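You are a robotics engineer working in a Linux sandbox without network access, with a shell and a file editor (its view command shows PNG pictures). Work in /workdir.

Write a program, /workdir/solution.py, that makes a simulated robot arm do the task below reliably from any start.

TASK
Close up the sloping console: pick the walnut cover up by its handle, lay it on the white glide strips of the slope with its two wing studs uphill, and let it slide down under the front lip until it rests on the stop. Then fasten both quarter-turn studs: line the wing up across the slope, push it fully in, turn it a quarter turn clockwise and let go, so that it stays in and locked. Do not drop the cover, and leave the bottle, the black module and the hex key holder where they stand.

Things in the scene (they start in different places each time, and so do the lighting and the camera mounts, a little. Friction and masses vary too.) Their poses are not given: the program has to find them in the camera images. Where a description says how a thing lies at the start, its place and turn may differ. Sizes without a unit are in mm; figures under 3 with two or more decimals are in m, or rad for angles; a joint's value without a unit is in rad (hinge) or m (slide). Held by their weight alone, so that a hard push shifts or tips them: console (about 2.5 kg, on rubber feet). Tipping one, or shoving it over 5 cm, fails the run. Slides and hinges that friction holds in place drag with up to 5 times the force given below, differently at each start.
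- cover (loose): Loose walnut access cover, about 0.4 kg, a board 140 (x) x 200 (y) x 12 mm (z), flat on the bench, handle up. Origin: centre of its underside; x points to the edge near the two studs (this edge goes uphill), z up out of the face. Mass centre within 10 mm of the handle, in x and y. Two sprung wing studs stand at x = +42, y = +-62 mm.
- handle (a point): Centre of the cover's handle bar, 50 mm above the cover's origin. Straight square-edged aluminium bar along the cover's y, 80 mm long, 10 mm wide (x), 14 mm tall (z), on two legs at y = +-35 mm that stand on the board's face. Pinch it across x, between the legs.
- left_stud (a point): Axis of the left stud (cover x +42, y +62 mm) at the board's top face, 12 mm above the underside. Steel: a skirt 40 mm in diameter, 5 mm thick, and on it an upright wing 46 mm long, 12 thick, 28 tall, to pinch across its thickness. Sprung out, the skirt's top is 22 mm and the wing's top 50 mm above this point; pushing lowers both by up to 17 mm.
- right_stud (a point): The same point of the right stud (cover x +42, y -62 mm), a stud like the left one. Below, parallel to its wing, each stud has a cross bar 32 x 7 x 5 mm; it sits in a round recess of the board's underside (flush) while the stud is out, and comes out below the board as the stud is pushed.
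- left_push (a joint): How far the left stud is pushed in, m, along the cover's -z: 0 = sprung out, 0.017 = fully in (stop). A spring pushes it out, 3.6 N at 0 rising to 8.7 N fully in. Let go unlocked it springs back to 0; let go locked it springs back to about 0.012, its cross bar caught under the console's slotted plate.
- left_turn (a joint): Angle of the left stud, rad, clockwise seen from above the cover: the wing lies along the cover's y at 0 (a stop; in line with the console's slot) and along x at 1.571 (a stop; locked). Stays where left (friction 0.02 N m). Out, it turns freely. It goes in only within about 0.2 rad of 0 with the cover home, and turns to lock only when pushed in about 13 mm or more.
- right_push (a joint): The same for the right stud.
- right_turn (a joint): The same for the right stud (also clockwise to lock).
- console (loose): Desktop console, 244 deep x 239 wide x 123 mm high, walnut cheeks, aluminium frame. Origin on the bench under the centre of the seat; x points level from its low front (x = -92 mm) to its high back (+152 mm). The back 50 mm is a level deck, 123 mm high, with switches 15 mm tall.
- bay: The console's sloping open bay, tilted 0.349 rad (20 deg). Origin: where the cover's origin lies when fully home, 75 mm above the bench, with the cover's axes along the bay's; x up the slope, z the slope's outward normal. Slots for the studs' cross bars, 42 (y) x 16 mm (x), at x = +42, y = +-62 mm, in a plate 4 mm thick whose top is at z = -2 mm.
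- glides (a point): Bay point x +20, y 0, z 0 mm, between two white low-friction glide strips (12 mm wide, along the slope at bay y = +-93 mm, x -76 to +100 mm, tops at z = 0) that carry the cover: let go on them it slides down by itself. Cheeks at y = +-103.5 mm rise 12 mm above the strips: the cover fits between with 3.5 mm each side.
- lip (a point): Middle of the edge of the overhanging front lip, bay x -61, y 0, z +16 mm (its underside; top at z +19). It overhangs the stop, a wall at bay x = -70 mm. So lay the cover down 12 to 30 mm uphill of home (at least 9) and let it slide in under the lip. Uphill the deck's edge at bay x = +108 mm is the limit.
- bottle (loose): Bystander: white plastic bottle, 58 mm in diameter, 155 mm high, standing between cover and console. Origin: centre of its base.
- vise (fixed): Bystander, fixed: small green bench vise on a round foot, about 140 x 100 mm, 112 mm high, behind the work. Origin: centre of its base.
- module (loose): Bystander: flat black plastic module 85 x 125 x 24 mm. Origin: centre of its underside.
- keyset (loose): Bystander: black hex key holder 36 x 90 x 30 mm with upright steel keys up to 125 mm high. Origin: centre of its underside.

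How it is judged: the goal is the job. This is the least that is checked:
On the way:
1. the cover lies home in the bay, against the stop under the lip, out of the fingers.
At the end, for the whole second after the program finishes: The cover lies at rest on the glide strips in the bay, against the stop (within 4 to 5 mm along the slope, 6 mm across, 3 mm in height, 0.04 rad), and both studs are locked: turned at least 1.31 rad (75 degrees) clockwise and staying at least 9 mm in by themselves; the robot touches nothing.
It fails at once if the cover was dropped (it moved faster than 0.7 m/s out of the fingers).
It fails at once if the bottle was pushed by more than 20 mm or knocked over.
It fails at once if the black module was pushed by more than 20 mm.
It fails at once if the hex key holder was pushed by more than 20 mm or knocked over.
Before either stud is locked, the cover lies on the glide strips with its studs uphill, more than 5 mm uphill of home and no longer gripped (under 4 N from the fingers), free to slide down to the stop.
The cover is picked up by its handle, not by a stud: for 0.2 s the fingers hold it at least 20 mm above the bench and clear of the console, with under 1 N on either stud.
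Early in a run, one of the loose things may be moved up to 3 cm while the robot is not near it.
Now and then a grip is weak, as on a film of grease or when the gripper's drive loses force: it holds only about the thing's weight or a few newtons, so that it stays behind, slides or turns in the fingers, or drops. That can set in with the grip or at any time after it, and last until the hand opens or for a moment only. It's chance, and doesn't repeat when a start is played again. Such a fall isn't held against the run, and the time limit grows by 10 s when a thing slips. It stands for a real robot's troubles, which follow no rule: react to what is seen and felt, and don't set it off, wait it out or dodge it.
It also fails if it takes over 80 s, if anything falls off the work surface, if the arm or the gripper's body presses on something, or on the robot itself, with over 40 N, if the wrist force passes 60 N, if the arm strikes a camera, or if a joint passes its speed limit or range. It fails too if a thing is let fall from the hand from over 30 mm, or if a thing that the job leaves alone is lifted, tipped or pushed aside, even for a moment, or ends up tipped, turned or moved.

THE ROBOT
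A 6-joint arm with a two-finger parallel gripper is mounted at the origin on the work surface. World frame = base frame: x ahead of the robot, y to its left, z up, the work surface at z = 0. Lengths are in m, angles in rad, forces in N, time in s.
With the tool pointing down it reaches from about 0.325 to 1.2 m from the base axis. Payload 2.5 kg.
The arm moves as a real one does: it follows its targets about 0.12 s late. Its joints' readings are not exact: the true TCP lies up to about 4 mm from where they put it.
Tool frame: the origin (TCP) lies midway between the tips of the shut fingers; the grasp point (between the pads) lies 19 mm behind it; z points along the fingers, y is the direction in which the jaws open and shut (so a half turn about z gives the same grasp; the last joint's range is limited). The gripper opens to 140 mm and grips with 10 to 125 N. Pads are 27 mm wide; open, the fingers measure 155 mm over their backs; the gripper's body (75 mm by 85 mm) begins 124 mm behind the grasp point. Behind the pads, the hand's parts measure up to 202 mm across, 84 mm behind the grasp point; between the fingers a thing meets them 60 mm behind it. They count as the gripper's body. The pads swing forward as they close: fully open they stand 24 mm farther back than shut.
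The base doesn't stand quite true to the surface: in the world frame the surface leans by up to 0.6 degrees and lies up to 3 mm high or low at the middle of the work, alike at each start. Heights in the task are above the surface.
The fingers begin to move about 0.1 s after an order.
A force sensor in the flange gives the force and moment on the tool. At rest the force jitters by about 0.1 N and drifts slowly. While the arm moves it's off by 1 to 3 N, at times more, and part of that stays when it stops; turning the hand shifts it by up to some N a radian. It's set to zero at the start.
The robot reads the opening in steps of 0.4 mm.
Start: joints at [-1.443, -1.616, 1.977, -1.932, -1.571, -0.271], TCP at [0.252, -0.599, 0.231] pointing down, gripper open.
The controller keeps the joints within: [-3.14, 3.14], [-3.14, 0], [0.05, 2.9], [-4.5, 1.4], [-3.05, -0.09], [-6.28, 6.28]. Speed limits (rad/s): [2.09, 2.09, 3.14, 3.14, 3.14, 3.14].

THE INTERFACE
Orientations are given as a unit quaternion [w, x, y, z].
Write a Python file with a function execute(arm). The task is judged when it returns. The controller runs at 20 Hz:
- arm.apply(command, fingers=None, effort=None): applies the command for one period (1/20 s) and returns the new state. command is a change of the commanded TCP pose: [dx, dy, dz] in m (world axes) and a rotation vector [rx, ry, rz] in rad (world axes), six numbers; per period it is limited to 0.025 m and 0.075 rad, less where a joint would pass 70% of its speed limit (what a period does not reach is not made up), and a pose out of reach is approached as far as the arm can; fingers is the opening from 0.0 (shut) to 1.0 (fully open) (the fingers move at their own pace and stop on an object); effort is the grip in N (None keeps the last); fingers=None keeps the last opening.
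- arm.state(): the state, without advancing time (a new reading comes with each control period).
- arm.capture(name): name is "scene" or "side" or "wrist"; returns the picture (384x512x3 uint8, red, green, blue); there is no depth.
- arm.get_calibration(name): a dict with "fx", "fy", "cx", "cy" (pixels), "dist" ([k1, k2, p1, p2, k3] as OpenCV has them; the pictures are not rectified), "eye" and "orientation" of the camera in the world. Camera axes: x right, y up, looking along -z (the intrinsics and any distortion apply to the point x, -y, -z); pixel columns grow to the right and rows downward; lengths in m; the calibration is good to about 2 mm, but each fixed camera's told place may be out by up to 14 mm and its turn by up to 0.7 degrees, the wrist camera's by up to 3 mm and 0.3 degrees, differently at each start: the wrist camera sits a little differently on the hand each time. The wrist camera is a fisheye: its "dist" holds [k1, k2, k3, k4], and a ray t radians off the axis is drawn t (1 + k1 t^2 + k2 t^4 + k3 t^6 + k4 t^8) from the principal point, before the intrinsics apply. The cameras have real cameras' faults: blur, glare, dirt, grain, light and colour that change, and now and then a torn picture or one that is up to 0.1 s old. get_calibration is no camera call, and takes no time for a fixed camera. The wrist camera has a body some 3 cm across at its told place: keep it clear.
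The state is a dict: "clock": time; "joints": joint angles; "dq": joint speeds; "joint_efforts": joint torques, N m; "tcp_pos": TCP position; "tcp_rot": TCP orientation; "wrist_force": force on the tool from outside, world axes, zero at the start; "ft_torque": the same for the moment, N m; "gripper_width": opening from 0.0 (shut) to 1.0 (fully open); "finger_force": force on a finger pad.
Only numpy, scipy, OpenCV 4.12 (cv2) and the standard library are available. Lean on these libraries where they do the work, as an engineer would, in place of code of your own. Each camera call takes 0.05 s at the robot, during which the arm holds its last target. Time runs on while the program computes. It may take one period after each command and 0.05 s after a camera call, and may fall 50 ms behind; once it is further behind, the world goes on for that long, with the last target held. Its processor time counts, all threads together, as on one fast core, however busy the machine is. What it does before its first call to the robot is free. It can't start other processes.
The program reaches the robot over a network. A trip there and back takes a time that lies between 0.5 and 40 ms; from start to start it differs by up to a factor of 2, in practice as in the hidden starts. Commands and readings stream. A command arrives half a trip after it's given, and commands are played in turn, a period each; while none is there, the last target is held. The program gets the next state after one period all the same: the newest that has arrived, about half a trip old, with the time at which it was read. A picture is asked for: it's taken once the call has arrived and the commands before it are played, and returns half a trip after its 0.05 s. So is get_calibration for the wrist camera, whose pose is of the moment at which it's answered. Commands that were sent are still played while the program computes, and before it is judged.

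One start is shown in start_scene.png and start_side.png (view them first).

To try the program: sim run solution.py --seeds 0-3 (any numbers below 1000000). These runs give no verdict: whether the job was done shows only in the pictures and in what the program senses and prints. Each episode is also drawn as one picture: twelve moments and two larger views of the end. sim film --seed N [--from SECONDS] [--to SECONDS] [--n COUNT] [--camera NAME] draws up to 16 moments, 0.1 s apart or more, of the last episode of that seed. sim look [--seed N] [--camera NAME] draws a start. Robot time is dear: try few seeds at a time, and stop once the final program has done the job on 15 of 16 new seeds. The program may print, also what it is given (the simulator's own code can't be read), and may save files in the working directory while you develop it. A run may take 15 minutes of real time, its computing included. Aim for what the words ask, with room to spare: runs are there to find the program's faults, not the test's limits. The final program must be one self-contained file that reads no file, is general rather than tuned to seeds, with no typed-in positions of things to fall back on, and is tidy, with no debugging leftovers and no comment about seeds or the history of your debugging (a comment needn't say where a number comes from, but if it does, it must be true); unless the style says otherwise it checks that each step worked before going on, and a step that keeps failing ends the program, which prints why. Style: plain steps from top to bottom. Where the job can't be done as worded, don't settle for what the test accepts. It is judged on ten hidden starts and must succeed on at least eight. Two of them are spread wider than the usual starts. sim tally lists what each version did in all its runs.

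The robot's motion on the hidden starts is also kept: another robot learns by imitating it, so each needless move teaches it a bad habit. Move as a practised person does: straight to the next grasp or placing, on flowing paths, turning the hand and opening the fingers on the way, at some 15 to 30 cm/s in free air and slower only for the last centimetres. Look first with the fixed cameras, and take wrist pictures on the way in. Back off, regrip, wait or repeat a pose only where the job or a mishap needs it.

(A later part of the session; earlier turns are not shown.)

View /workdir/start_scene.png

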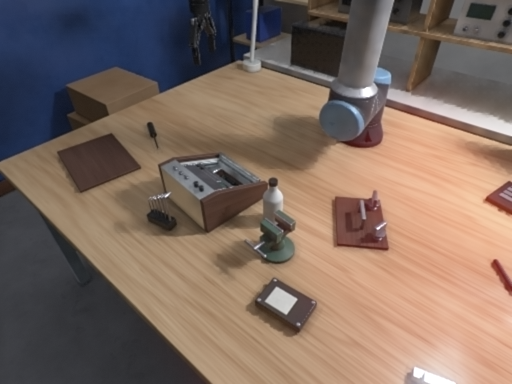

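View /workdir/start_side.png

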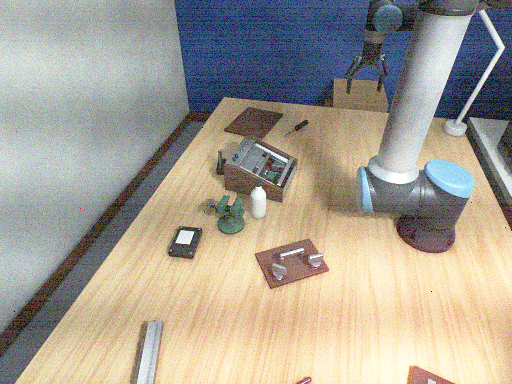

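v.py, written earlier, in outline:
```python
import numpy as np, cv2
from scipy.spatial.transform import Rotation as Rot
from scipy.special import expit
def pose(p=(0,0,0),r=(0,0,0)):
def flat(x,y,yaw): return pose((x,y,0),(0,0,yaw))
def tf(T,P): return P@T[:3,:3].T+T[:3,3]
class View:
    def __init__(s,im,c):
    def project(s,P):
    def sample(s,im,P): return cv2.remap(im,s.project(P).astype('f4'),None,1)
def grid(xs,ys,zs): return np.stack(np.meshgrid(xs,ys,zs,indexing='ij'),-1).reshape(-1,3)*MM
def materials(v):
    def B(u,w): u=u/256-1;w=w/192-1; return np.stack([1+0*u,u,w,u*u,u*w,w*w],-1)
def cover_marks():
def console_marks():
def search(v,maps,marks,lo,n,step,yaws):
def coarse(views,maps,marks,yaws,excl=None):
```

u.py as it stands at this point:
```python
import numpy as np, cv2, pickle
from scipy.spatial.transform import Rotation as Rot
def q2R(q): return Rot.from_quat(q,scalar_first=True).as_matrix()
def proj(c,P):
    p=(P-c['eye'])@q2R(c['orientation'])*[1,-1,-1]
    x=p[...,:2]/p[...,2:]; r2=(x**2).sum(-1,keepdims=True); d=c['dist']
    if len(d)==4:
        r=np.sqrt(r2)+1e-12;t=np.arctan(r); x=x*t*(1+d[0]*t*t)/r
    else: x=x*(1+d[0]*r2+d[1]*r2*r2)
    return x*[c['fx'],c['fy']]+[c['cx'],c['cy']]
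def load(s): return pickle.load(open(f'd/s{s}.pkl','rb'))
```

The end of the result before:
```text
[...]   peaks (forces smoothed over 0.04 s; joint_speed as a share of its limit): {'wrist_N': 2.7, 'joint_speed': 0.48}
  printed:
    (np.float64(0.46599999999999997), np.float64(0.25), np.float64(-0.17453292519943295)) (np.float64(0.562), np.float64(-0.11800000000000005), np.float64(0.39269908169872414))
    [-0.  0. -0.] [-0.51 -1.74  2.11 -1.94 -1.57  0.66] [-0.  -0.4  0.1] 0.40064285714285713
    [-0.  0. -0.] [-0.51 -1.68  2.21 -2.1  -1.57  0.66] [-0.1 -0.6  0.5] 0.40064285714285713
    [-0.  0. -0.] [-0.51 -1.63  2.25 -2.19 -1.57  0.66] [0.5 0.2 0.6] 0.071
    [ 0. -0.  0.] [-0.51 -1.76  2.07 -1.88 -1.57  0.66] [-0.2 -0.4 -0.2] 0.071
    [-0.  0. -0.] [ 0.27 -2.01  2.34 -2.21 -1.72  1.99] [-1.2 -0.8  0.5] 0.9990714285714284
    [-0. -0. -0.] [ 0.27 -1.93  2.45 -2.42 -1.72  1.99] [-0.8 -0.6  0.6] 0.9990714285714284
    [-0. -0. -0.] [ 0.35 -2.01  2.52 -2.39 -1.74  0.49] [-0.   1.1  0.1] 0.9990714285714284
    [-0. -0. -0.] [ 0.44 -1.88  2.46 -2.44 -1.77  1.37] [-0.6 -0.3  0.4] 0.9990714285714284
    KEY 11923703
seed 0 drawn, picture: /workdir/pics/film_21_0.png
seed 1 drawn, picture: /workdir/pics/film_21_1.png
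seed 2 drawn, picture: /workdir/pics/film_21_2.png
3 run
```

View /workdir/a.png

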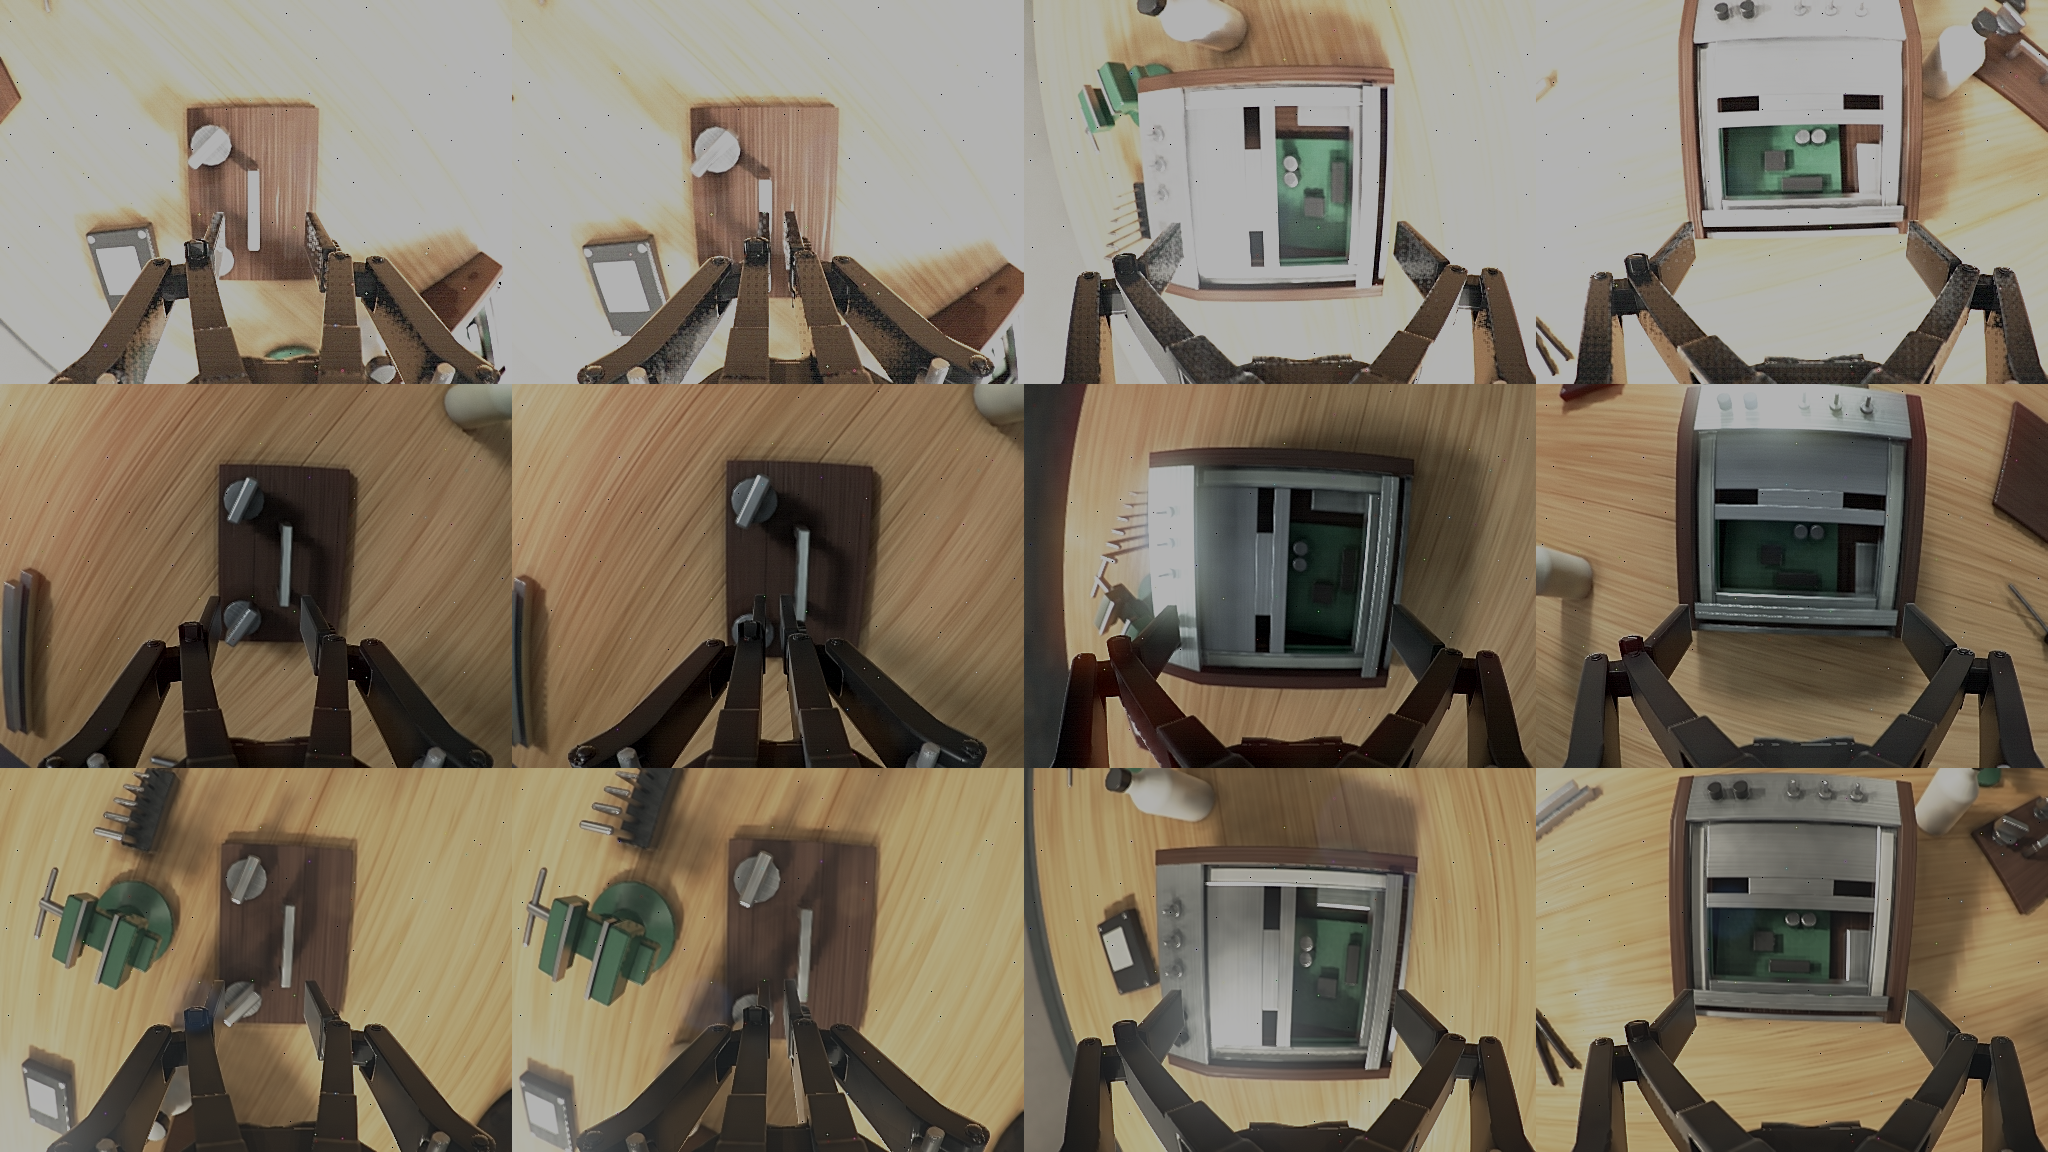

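```bash
cd /workdir; python3 - <<'E'
from v import *
from u import load
import pickle
o=[]
for s in range(16):
    d=load(s);v=View(d['wrist'][0],d['wrist_cal']);st=d['state']
    T=np.eye(4);T[:3,:3]=Rot.from_quat(st['tcp_rot'],scalar_first=True).as_matrix();T[:3,3]=st['tcp_pos']
    im=cv2.resize(v.image[:,:,::-1],None,fx=3,fy=3,interpolation=2)
    for u in v.project(tf(T,grid([-13.5,13.5],[-77.5,-70,70,77.5],[-24,-60]))): cv2.circle(im,tuple(np.rint(u*3+1).astype(int)),2,(0,0,255),-1)
    o.append(np.hstack([im[630:900,300:520],im[630:900,1080:1300]]))
cv2.imwrite('a.png',np.vstack([np.hstack(o[i:i+4]) for i in range(0,16,4)]))
con,cov,o=pickle.load(open(f'd/w2.pkl','rb'))
cv2.imwrite('b.png',np.hstack([cv2.resize(o[6][1][60:330,110:410,::-1],None,fx=3.3,fy=3.3,interpolation=2),cv2.resize(o[7][1][0:270,110:410,::-1],None,fx=3.3,fy=3.3,interpolation=2)]))
E
```

View /workdir/a.png

View /workdir/b.png

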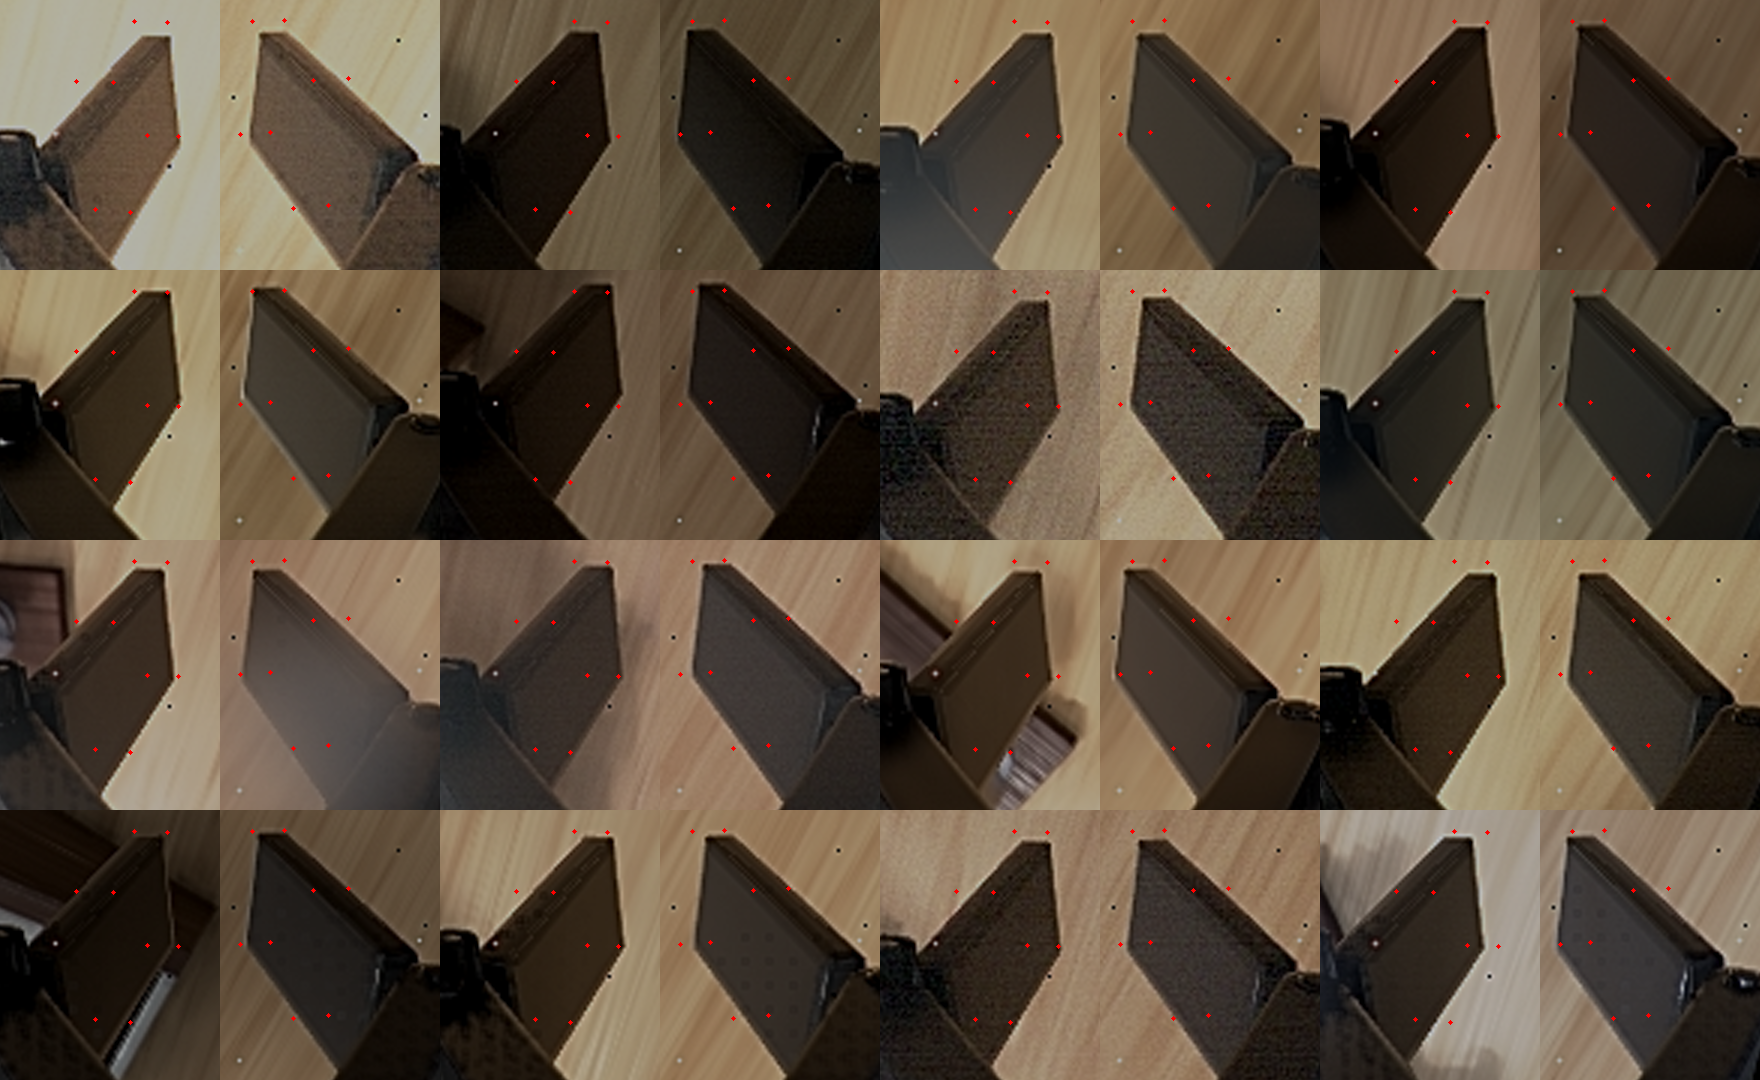

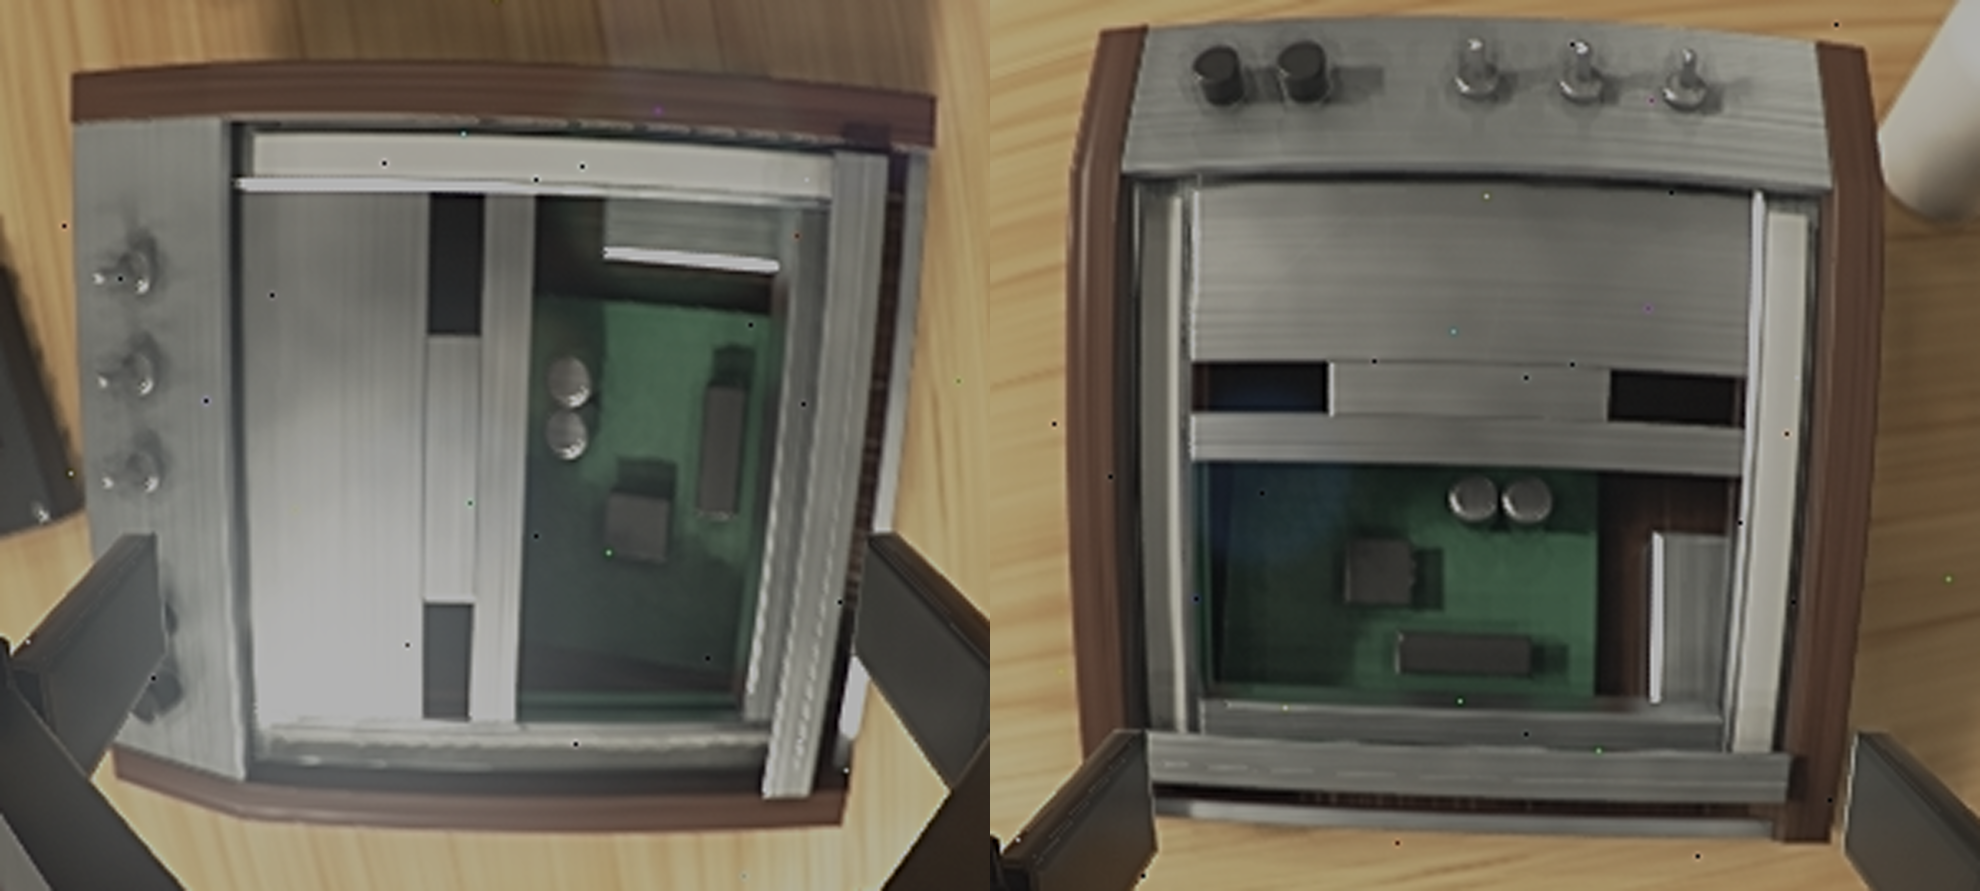

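```bash
cd /workdir; cat > e.py <<'E'
from v import *
inv=np.linalg.inv
def tcp(s):
    T=np.eye(4);T[:3,:3]=Rot.from_quat(s['tcp_rot'],scalar_first=True).as_matrix();T[:3,3]=s['tcp_pos'];return T
def edge(a,b,dark,frame=np.eye(4),step=6):
    a,b=np.array(a,float),np.array(b,float);L=np.linalg.norm(b-a);n=max(int(L/step),1)
    P=a+(b-a)*((np.arange(n)+.5)/n)[:,None]
    return np.stack([tf(frame,Q*MM) for Q in (P,P+(b-a)/L,P+dark)],1)
def grey(v):
    im=v.image; med=cv2.medianBlur(im,3)
    g=im.astype('f4')@np.float32([.2,.4,.4]);m=med.astype('f4')@np.float32([.2,.4,.4])
    return cv2.GaussianBlur(np.where(abs(g-m)>30,m,g),(0,0),.8)
def normals(v,T,E):
    u=v.project(tf(T,E));t=u[:,1]-u[:,0];t/=np.linalg.norm(t,axis=1,keepdims=True)
    n=t[:,::-1]*[1,-1];n*=np.sign(((u[:,2]-u[:,0])*n).sum(1))[:,None]
    return u[:,0],t,n
def measure(v,g,T,E,reach):
    u,t,n=normals(v,T,E);s=np.arange(-reach-1,reach+1.01,.5)
    pr=sum(cv2.remap(g,((u+k*t)[:,None]+s[:,None]*n[:,None]).astype('f4'),None,cv2.INTER_CUBIC) for k in(-1.5,0,1.5))/3
    d=pr[:,:-2]-pr[:,2:];s=s[1:-1]
    peak=(d[:,1:-1]>=d[:,:-2])&(d[:,1:-1]>d[:,2:])
    i=(peak*np.maximum(d[:,1:-1],0)*np.exp(-.5*(s[1:-1]/reach*1.3)**2)).argmax(1)+1;k=np.arange(len(u))
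    a,b,c=d[k,i-1],d[k,i],d[k,i+1]
    off=s[i]+.25*(a-c)/np.minimum(a-2*b+c,-1e-6)
    w=np.clip(b/(pr.mean(1)+15)/.08,0,1)*peak[k,i-1]
    return u,n,np.clip(off,-reach,reach),w
def refine(v,T,E,sig,reaches=(6,4,3,2,2)):
    g=grey(v);x=np.zeros(6);T0=T;sig=np.array(sig)
    for reach in reaches:
        u,n,off,w=measure(v,g,T,E,reach)
        J=np.stack([((v.project(tf(T@pose(d[:3],d[3:]),E[:,0]))-u)*n).sum(1)/1e-4 for d in np.eye(6)*1e-4],1)
        dx=np.zeros(6)
        for it in range(4):
            r=off-J@dx;W=w/(1+(r/(reach*.25))**2)**2
            dx=np.linalg.solve(J.T@(J*W[:,None])+np.diag(sig**-2.),J.T@(W*off)-x/sig**2)
        x+=dx;T=T0@pose(x[:3],x[3:])
    r=off-J@dx
    return T,r,w,x
def fingers(z=-24,h=13.5):
    L=[]
    for s in(-1,1):
        L+=[edge((-12,70*s,z),(12,70*s,z),(0,s,0),step=2),edge((h,71*s,z),(h,76*s,z),(0,0,-1),step=1),
            edge((-h,70*s,z-3),(-h,70*s,z-40),(1,0,0),step=3),edge((h,77.5*s,z-4),(h,77.5*s,z-40),(-1,0,0),step=3)]
    return L
E
cat > t2.py <<'E'
from e import *
from u import load
np.set_printoptions(precision=2,suppress=True,linewidth=200)
L=fingers();E=np.vstack(L);idx=np.cumsum([len(l) for l in L])[:-1];X=[];RR=[]
for s in range(16):
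  for k in (0,2):
    d=load(s);v=View(d['wrist'][k],d['wrist_cal'])
    T,r,w,x=refine(v,tcp(d['state']),E,[.003]*3+[.003]*3,(9,6,4,3,3))
    rr=np.array([np.median(a) for a in np.split(r,idx)]);X.append(x*1e3);RR.append(rr)
    print(s,x*1e3,rr,w.mean().round(2))
print(np.mean(X,0),np.std(X,0),np.median(RR,0))
import pickle
o=[]
for s in range(3):
    con,cov,O=pickle.load(open(f'd/w{s}.pkl','rb'))
    o.append(cv2.resize(O[3][1][70:290,180:360,::-1],None,fx=3.6,fy=3.6,interpolation=2))
cv2.imwrite('a.png',np.hstack(o))
E
python3 t2.py
```

View /workdir/a.png

```text
0 [-2.6   1.14 -2.59 -0.43  0.41  0.85] [ 0.07 -0.27  1.62  1.15  0.11 -1.23  2.51  0.11] 1.0
0 [-2.6   1.14 -2.59 -0.42  0.43  0.82] [ 0.07 -0.25  1.61  1.16  0.12 -1.22  2.51  0.11] 1.0
1 [-2.43 -1.46 -1.73  0.23  0.38 -0.49] [ 0.09 -1.    1.85  0.16  0.04 -1.38  1.85  0.07] 1.0
1 [-2.43 -1.46 -1.75  0.22  0.38 -0.5 ] [ 0.09 -1.    1.86  0.16  0.03 -1.36  1.92  0.06] 1.0
2 [-2.94  1.22 -0.88  0.51  0.43 -0.79] [ 0.13 -0.93  1.95  0.19  0.03 -0.22  1.35  1.08] 1.0
2 [-2.94  1.22 -0.88  0.51  0.43 -0.79] [ 0.13 -0.92  1.95  0.19  0.03 -0.22  1.35  1.07] 1.0
3 [-1.13  0.58 -2.93  0.1   0.15 -0.17] [ 0.07 -1.21  1.98  0.06  0.04 -1.41  2.87  0.04] 1.0
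3 [-1.13  0.58 -2.93  0.09  0.15 -0.17] [ 0.06 -1.22  1.98  0.06  0.05 -1.41  2.85  0.04] 1.0
4 [-0.6   0.68  0.47  0.38  0.3  -0.52] [ 0.07 -0.9   1.95  0.13 -0.   -1.58  2.97 -0.01] 0.96
4 [-0.6   0.68  0.47  0.39  0.3  -0.53] [ 0.07 -0.9   1.94  0.13 -0.01 -1.59  2.97 -0.01] 0.96
5 [ 1.52  1.49 -0.32  1.74  0.08 -2.12] [ 0.26 -0.73  2.17  0.28 -0.11  0.02  0.44  1.47] 1.0
5 [ 1.55  1.49 -0.32  1.72  0.08 -2.03] [ 0.25 -0.67  2.13  0.3  -0.13  0.03  0.42  1.49] 1.0
6 [-1.25  1.25 -3.21  0.97  0.49 -1.22] [ 0.24 -0.36  1.75  0.44  0.05 -0.92  1.83  0.04] 1.0
6 [-1.23  1.26 -3.19  0.93  0.53 -1.14] [ 0.24 -0.37  1.78  0.49  0.05 -0.83  1.78  0.04] 1.0
7 [-1.43 -0.07 -2.46  0.36  0.19 -0.59] [ 0.12 -1.04  1.96  0.17  0.03 -1.41  1.88  0.05] 1.0
7 [-1.42 -0.07 -2.48  0.37  0.19 -0.59] [ 0.12 -1.03  1.95  0.16  0.03 -1.41  1.87  0.05] 1.0
8 [-1.53 -0.22 -1.93  1.01  0.13 -1.02] [ 0.16 -0.91  2.05  0.28 -0.04 -0.    0.56  1.14] 0.99
8 [-1.51 -0.22 -1.93  0.98  0.11 -0.96] [ 0.18 -0.88  2.02  0.31 -0.04  0.02  0.55  1.15] 0.99
9 [-1.08  1.84 -2.24  0.34  0.32 -0.49] [ 0.13 -1.36  2.27  0.05  0.03 -1.33  1.71  0.03] 1.0
9 [-1.08  1.84 -2.24  0.34  0.32 -0.52] [ 0.11 -1.37  2.27  0.06  0.02 -1.3   1.69  0.03] 1.0
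10 [-2.93 -1.46 -0.36  0.52  0.35 -0.94] [ 0.12 -1.17  2.82  0.24 -0.04 -1.59  2.32  0.03] 1.0
10 [-2.94 -1.46 -0.37  0.51  0.37 -0.97] [ 0.11 -1.19  2.72  0.24 -0.04 -1.61  2.33 -0.  ] 1.0
11 [-2.95  1.91 -0.47  1.55  0.19 -1.62] [ 0.2  -0.81  2.13  0.34 -0.13  0.08  0.56  1.44] 1.0
11 [-2.94  1.92 -0.47  1.54  0.19 -1.58] [ 0.2  -0.78  2.12  0.33 -0.11  0.08  0.56  1.45] 1.0
12 [-0.43  0.44 -2.72 -0.3   0.36  0.7 ] [ 1.72 -0.14  0.08  1.51  0.12 -1.2   1.64  0.12] 0.97
12 [-0.44  0.47 -2.65 -0.37  0.34  0.75] [ 1.63 -0.13  0.09  1.47  0.12 -1.19  1.61  0.13] 0.97
13 [-0.51  2.4  -2.58  1.67  0.25 -1.83] [ 0.31 -0.5   2.01  0.39 -0.09  0.02  0.45  1.42] 1.0
13 [-0.51  2.4  -2.59  1.66  0.24 -1.82] [ 0.29 -0.5   2.    0.39 -0.09  0.02  0.45  1.43] 1.0
14 [-1.99  1.11 -1.62 -0.11  0.72  0.3 ] [ 0.14 -0.45  1.46  0.71  0.15 -0.62  1.4   0.52] 1.0
14 [-2.38  1.12 -1.73  0.24  0.49 -0.23] [ 0.12 -1.11  1.9   0.2   0.08 -1.11  1.71  0.12] 1.0
15 [-1.   -2.26 -3.39  0.16  0.13 -0.08] [ 0.11 -1.11  1.99  0.1   0.06 -1.18  1.88  0.13] 1.0
15 [-1.   -2.27 -3.39  0.13  0.14 -0.04] [ 0.11 -1.1   1.98  0.09  0.05 -1.17  1.9   0.12] 1.0
[-1.47  0.54 -1.81  0.55  0.3  -0.64] [1.16 1.29 1.13 0.64 0.15 0.79] [ 0.12 -0.9   1.97  0.24  0.03 -1.18  1.75  0.12]
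```

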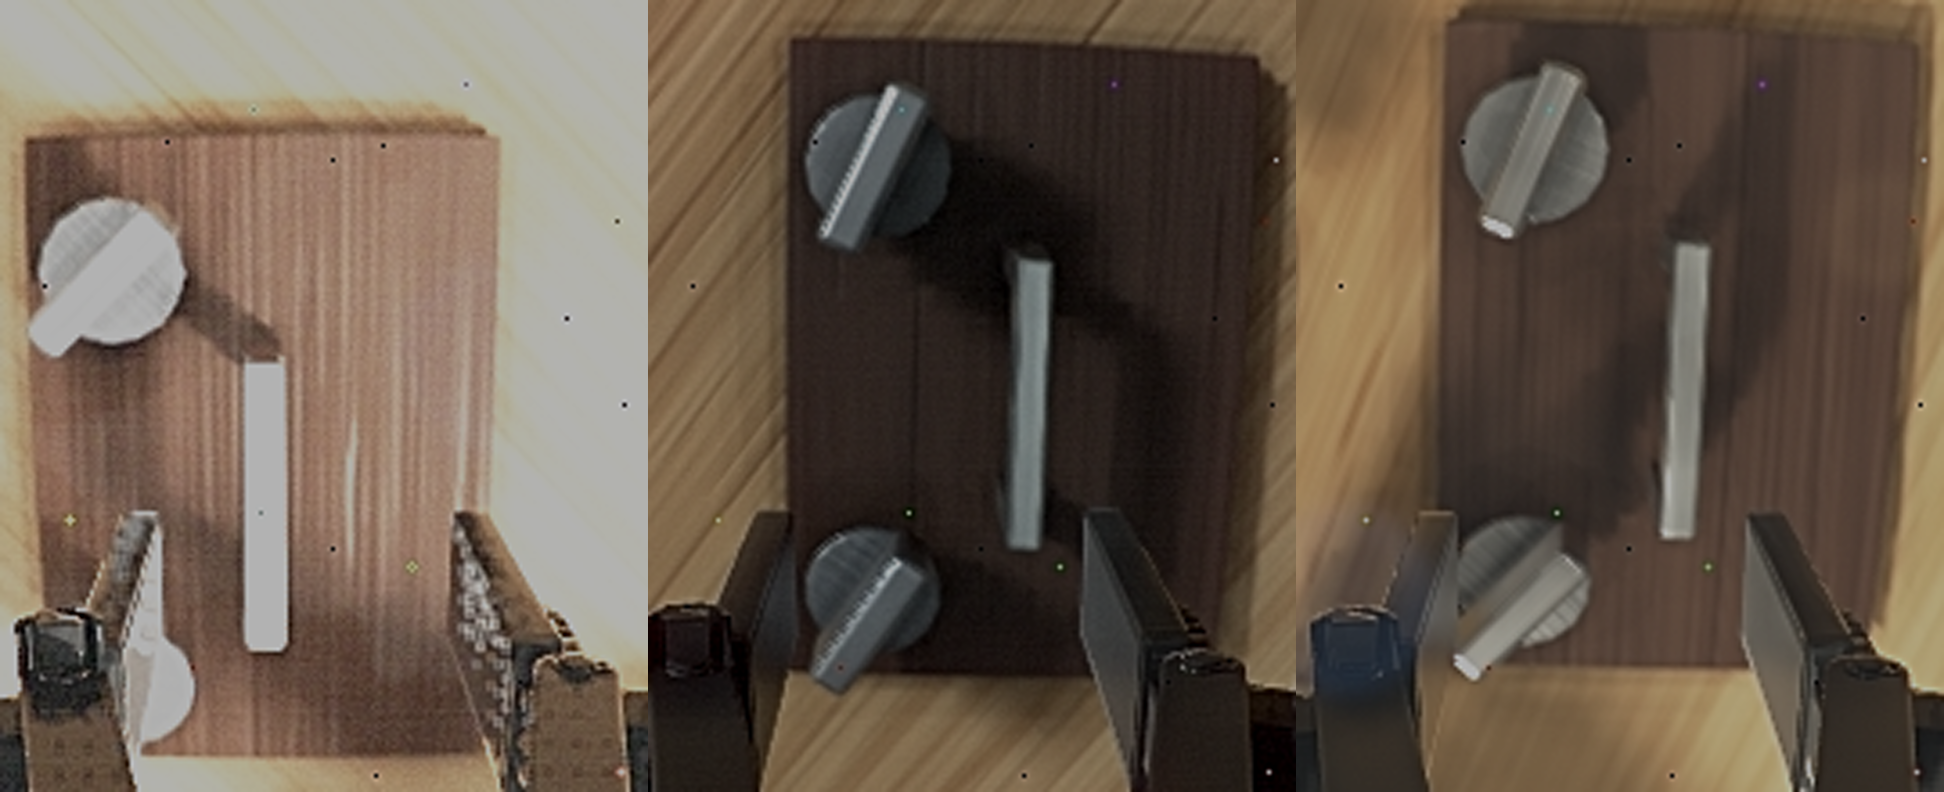

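```bash
cd /workdir; cat > t2.py <<'E'
from e import *
from u import load
np.set_printoptions(precision=2,suppress=True,linewidth=200)
def fingers(z=-24,h=13.5,t=7.5,y=70):
    L=[]
    for s in(-1,1):
        L+=[edge((-11,y*s,z),(11,y*s,z),(0,s,0),step=2),edge((h,(y+1)*s,z),(h,(y+5)*s,z),(0,0,-1),step=1),
            edge((-h,y*s,z-3),(-h,y*s,z-40),(1,0,0),step=3),edge((h,(y+t)*s,z-4),(h,(y+t)*s,z-40),(-1,0,0),step=3)]
    return L
D=[load(s) for s in range(16)]
for h,t in [(13.5,7.5),(13.5,6.5),(13.5,6),(13.5,5.5),(13,6),(13,6.5),(13,7),(12.5,7.5)]:
  L=fingers(h=h,t=t);E=np.vstack(L);idx=np.cumsum([len(l) for l in L])[:-1];X=[];RR=[]
  for d in D:
    v=View(d['wrist'][0],d['wrist_cal'])
    T,r,w,x=refine(v,tcp(d['state']),E,[.003]*3+[.003]*3,(9,6,4,3,3))
    rr=np.array([np.median(a) for a in np.split(r,idx)]);X.append(x*1e3);RR.append(rr)
  print(h,t,np.mean(X,0),np.std(X,0),np.median(RR,0))
E
python3 t2.py
cat > t3.py <<'E'
from e import *
import pickle
np.set_printoptions(precision=2,suppress=True,linewidth=200)
DECK=inv(BAY)
def console():
    L={}
    for s in(-1,1):
        L['out%d'%s]=edge((-88,119.5*s,12),(104,119.5*s,12),(0,-s,0))
        L['outdeck%d'%s]=edge((102,119.5*s,123),(150,119.5*s,123),(0,-s,0),DECK)
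        L['indeck%d'%s]=edge((104,103.5*s,123),(150,103.5*s,123),(0,s,0),DECK)
        L['backcheek%d'%s]=edge((152,106*s,123),(152,117*s,123),(-1,0,0),DECK,3)
        L['frontcheek%d'%s]=edge((-93.5,106*s,12),(-93.5,117*s,12),(1,0,0),step=3)
        L['slotup%d'%s]=edge((50,44*s,-2),(50,80*s,-2),(-1,0,0))
        L['slotdn%d'%s]=edge((34,44*s,-2),(34,80*s,-2),(1,0,0))
        L['slotin%d'%s]=edge((36,41*s,-2),(48,41*s,-2),(0,s,0),step=3)
        L['strip%d'%s]=edge((-55,99*s,0),(95,99*s,0),(0,s,0))
    return L
if __name__=='__main__':
  L=console();E=np.vstack(list(L.values()));idx=np.cumsum([len(l) for l in L.values()])[:-1]
  o=[];RR=[]
  for s in range(3):
    con,cov,O=pickle.load(open(f'd/w{s}.pkl','rb'))
    for k in (5,6,7,8):
        v=View(O[k][1],O[k][2])
        best=None
        for dx in (-.02,0,.02):
          for dy in (-.02,0,.02):
            T,r,w,x=refine(v,flat(*con)@pose((dx,dy,0))@BAY,E,[.03,.03,.01,.01,.01,.1],(16,10,6,4,3,3))
            q=(w*(abs(r)<1)).mean()
            if best is None or q>best[0]: best=q,T,r
        q,T,r=best;K=T@inv(BAY)
        print(s,k,round(q,2),K[:3,3]*1e3,Rot.from_matrix(K[:3,:3]).as_euler('xyz',degrees=True));RR.append([np.median(a) for a in np.split(r,idx)])
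        if k==6 and s>0:
          for z,F in((12,T),):
            xs=np.arange(-110,180,.33);ys=np.arange(-135,135,.33)
            im=v.sample(v.image,tf(F,grid(xs,ys,[z])).reshape(len(xs),len(ys),3))[:,:,::-1].copy()
            im=cv2.resize(v.image[40:340,100:420,::-1],None,fx=3,fy=3,interpolation=2)
            for u in v.project(tf(T,E[:,0])): cv2.circle(im,tuple(np.rint((u-[100,40])*3+1).astype(int)),1,(0,0,255),-1)
            o.append(im)
  for n,a in zip(L,np.array(RR).T): print(n,a)
  cv2.imwrite('a.png',np.hstack(o))
E
python3 t3.py
```

View /workdir/a.png

```text
13.5 7.5 [-1.54  0.53 -1.81  0.5   0.26 -0.66] [1.19 1.28 1.13 0.7  0.11 0.95] [ 0.11 -1.03  2.    0.15  0.02 -1.25  1.85  0.08]
13.5 6.5 [-0.86  0.5  -1.87  0.05 -0.01 -0.36] [1.13 1.27 1.13 0.62 0.16 1.17] [-0.    0.04  1.18  0.07  0.02 -0.05  0.96  0.11]
13.5 6 [-0.47  0.49 -2.03 -0.14 -0.34  0.07] [1.13 1.26 1.12 0.66 0.12 0.98] [-0.05  0.6   0.68  0.04 -0.05  0.39  0.58  0.08]
13.5 5.5 [-0.02  0.48 -1.95 -0.42 -0.21  0.5 ] [1.09 1.25 1.12 0.78 0.11 1.04] [-0.03  1.37  0.23  0.09  0.01  0.98  0.18  0.05]
13 6 [-0.13  0.47 -2.02 -0.25 -0.34 -0.05] [1.11 1.25 1.13 0.75 0.14 1.17] [-0.05  0.37 -0.05 -0.14 -0.01  0.13 -0.19 -0.18]
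13 6.5 [-0.38  0.48 -1.84 -0.31  0.02 -0.16] [1.11 1.26 1.14 0.76 0.14 1.26] [ 0.    0.07  0.17  0.1   0.06 -0.14  0.04  0.04]
13 7 [-0.6   0.5  -1.69 -0.35  0.33  0.15] [1.09 1.26 1.14 0.57 0.14 0.98] [ 0.03 -0.16  0.39  0.4   0.11 -0.42  0.26  0.28]
12.5 7.5 [-0.71  0.53 -1.69 -0.34  0.24  0.29] [1.1  1.27 1.15 0.68 0.11 0.92] [ 0.05 -1.11  0.09  0.14  0.06 -1.36 -0.07 -0.04]
0 5 0.8 [530.43 187.15  -1.67] [ -0.46  -0.11 -13.83]
0 6 0.74 [530.51 187.47  -2.44] [ -0.35  -0.09 -13.81]
0 7 0.74 [528.95 185.38  -2.35] [ -0.4   -0.04 -13.75]
0 8 0.73 [529.11 186.88  -2.62] [ -0.6   -0.11 -13.73]
1 5 0.97 [ 560.07 -248.13    1.26] [ 0.31  0.15 13.14]
1 6 0.91 [ 560.22 -248.48    1.15] [ 0.1   0.02 13.  ]
1 7 0.85 [ 556.58 -249.11    1.31] [ 0.34  0.13 13.04]
1 8 0.79 [ 558.13 -248.2     1.44] [ 0.09  0.03 13.  ]
2 5 0.88 [460.89 261.77  -4.87] [  0.18   0.11 -11.67]
2 6 0.82 [461.3  261.55  -5.17] [ -0.05   0.15 -11.71]
2 7 0.95 [458.98 257.71  -3.92] [ -0.15   0.11 -11.77]
2 8 0.85 [459.15 259.94  -4.58] [ -0.08   0.06 -11.78]
out-1 [ 0.03  0.08 -0.03  0.06 -0.04 -0.04  0.02  0.02 -0.15 -0.14 -0.18 -0.16]
outdeck-1 [-0.14 -0.4   0.11 -3.02 -0.09  0.06 -0.19 -3.02  0.2   0.19 -0.22 -2.99]
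indeck-1 [ 0.01  0.07 -0.   -2.98 -0.15  0.17 -0.34 -2.98  0.21  0.34 -0.41 -3.01]
backcheek-1 [-0.12  0.44  2.15 -3.   -0.11 -0.19  0.13 -3.03 -0.31 -0.62 -0.21 -3.  ]
frontcheek-1 [ 0.08 -0.02  2.18  0.26 -0.87 -0.66 -0.35 -0.38 -1.03 -1.12 -0.14 -0.2 ]
slotup-1 [0.43 0.51 1.3  0.65 0.33 0.16 0.24 0.13 0.14 0.04 0.18 0.07]
slotdn-1 [ 0.25  0.52  0.01  0.17  0.67  0.9   0.56  0.59 -0.01 -0.    0.24  0.33]
slotin-1 [-0.42 -0.49 -0.2  -0.03 -0.12 -0.07 -0.22 -0.07 -0.17 -0.19 -0.13 -0.29]
strip-1 [ 0.23  0.14  1.44  0.63  0.01  0.01  1.77  0.98 -0.16 -0.16 -0.09 -0.07]
out1 [0.05 0.09 0.12 0.1  0.13 0.1  0.29 0.13 0.09 0.03 0.21 0.08]
outdeck1 [ 0.   -0.09  0.14  0.12 -0.03 -0.05  0.07 -0.04  0.06  0.04  0.09 -0.03]
indeck1 [ 0.58  0.77  0.18  0.17 -0.39 -0.4   0.03 -0.1  -0.02 -0.02 -0.03  0.01]
backcheek1 [ 0.44  1.9  -0.26  0.04  0.18  0.04 -0.28  0.56  0.08 -0.    0.37  0.45]
frontcheek1 [ 0.02  0.01 -0.24  0.18  0.14  0.14  0.91  0.56 -0.01  0.05  1.45  0.23]
slotup1 [ 0.92  1.    1.3   0.58  0.1   0.18  0.32  0.16 -0.05  0.15  0.12  0.19]
slotdn1 [0.77 0.9  0.19 1.07 0.78 0.81 0.57 0.97 0.1  0.3  0.26 0.2 ]
slotin1 [1.85 2.08 1.42 1.83 0.22 0.53 0.19 0.08 0.86 1.54 1.09 1.15]
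strip1 [-1.94 -1.95  0.58  0.48  0.71  0.87  0.32  0.46  2.06  2.28  0.3   0.03]
```

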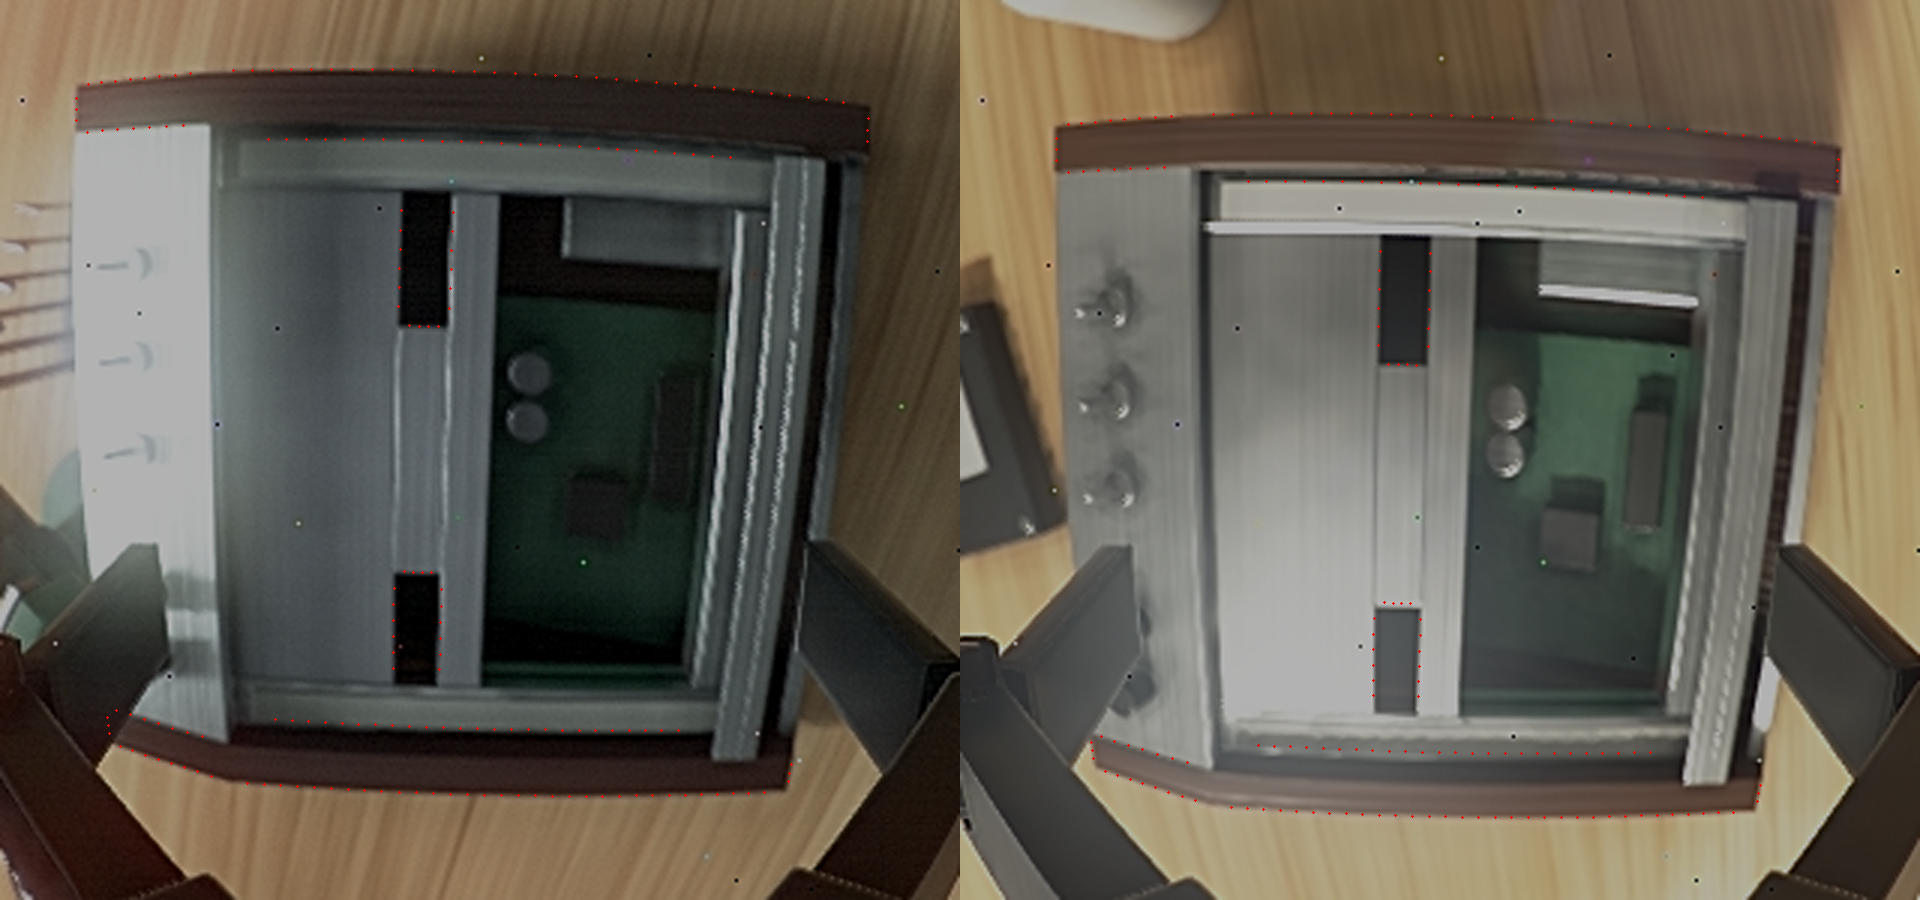

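```bash
cd /workdir; cat > t4.py <<'E'
from e import *
from u import load
from t3 import console
import pickle
np.set_printoptions(precision=2,suppress=True,linewidth=200)
def fingers(z=-24,h=13,t=6.5,y=70):
    L=[]
    for s in(-1,1):
        L+=[edge((-11,y*s,z),(11,y*s,z),(0,s,0),step=2),edge((h,(y+1)*s,z),(h,(y+5)*s,z),(0,0,-1),step=1),
            edge((-h,y*s,z-3),(-h,y*s,z-40),(1,0,0),step=3),edge((h,(y+t)*s,z-4),(h,(y+t)*s,z-40),(-1,0,0),step=3)]
    return np.vstack(L)
E=np.vstack(list(console().values()))
for z in (-24,-25.5):
  for s in range(3):
    d=load(s);v=View(d['wrist'][0],d['wrist_cal']);H=tcp(d['state'])
    T,r,w,x=refine(v,H,fingers(z),[.003]*3+[.003]*3,(9,6,4,3,3));cam=inv(T)@v.T
    print(x*1e3)
    con,cov,O=pickle.load(open(f'd/w{s}.pkl','rb'))
    for k in (5,6,7,8):
        v=View(O[k][1],O[k][2]);v.T=tcp(O[k][3])@cam
        best=None
        for dx in (-.02,0,.02):
          for dy in (-.02,0,.02):
            T,r,w,x=refine(v,flat(*con)@pose((dx,dy,0))@BAY,E,[.03,.03,.01,.01,.01,.1],(16,10,6,4,3,3))
            q=(w*(abs(r)<1)).mean()
            if best is None or q>best[0]: best=q,T,r
        q,T,r=best;K=T@inv(BAY)
        print(s,k,round(q,2),T[:3,3]*1e3,Rot.from_matrix(K[:3,:3]).as_euler('xyz',degrees=True))
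E
python3 t4.py
```

```text
[-1.51  1.17 -2.74  0.94 -0.05 -1.84]
0 5 0.8 [531.86 185.89  71.09] [ -0.42  -0.08 -13.93]
0 6 0.74 [531.98 186.01  70.39] [ -0.34  -0.05 -13.91]
0 7 0.74 [531.54 186.24  70.6 ] [ -0.41  -0.04 -13.86]
0 8 0.73 [531.53 186.63  70.41] [ -0.59  -0.08 -13.84]
[-1.09 -1.51 -1.84  0.13 -0.07 -1.03]
1 5 0.97 [ 559.79 -249.71   74.09] [ 0.29  0.16 13.06]
1 6 0.91 [ 559.77 -249.85   73.9 ] [ 0.12  0.03 12.94]
1 7 0.85 [ 558.84 -250.59   74.96] [ 0.36  0.13 12.98]
1 8 0.79 [ 558.97 -250.06   74.6 ] [ 0.13  0.04 12.95]
[-1.98  1.12 -1.04 -1.05 -0.03  1.6 ]
2 5 0.88 [462.2  259.19  69.49] [  0.17   0.06 -11.58]
2 6 0.82 [462.62 259.32  69.25] [ -0.08   0.09 -11.63]
2 7 0.95 [461.56 258.77  70.78] [ -0.16   0.11 -11.67]
2 8 0.85 [461.68 259.09  70.25] [ -0.09   0.04 -11.68]
[-1.51  1.17 -1.27  0.97 -0.04 -1.86]
0 5 0.8 [531.37 186.02  72.47] [ -0.41  -0.08 -13.93]
0 6 0.74 [531.48 186.14  71.71] [ -0.31  -0.05 -13.9 ]
0 7 0.74 [531.05 186.37  71.98] [ -0.41  -0.04 -13.87]
0 8 0.73 [531.07 186.76  71.78] [ -0.59  -0.06 -13.84]
[-1.09 -1.51 -0.36  0.12 -0.05 -1.01]
1 5 0.97 [ 559.32 -249.83   75.46] [ 0.3   0.16 13.07]
1 6 0.91 [ 559.29 -249.98   75.28] [ 0.13  0.03 12.95]
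1 7 0.85 [ 558.35 -250.72   76.35] [ 0.36  0.13 12.98]
1 8 0.8 [ 558.49 -250.17   75.97] [ 0.11  0.04 12.95]
[-1.97  1.13  0.44 -1.07 -0.01  1.67]
2 5 0.88 [461.69 259.28  70.94] [  0.14   0.07 -11.58]
2 6 0.82 [462.18 259.4   70.5 ] [ -0.01   0.09 -11.6 ]
2 7 0.95 [461.05 258.87  72.16] [ -0.16   0.11 -11.67]
2 8 0.85 [461.19 259.19  71.63] [ -0.09   0.04 -11.68]
```

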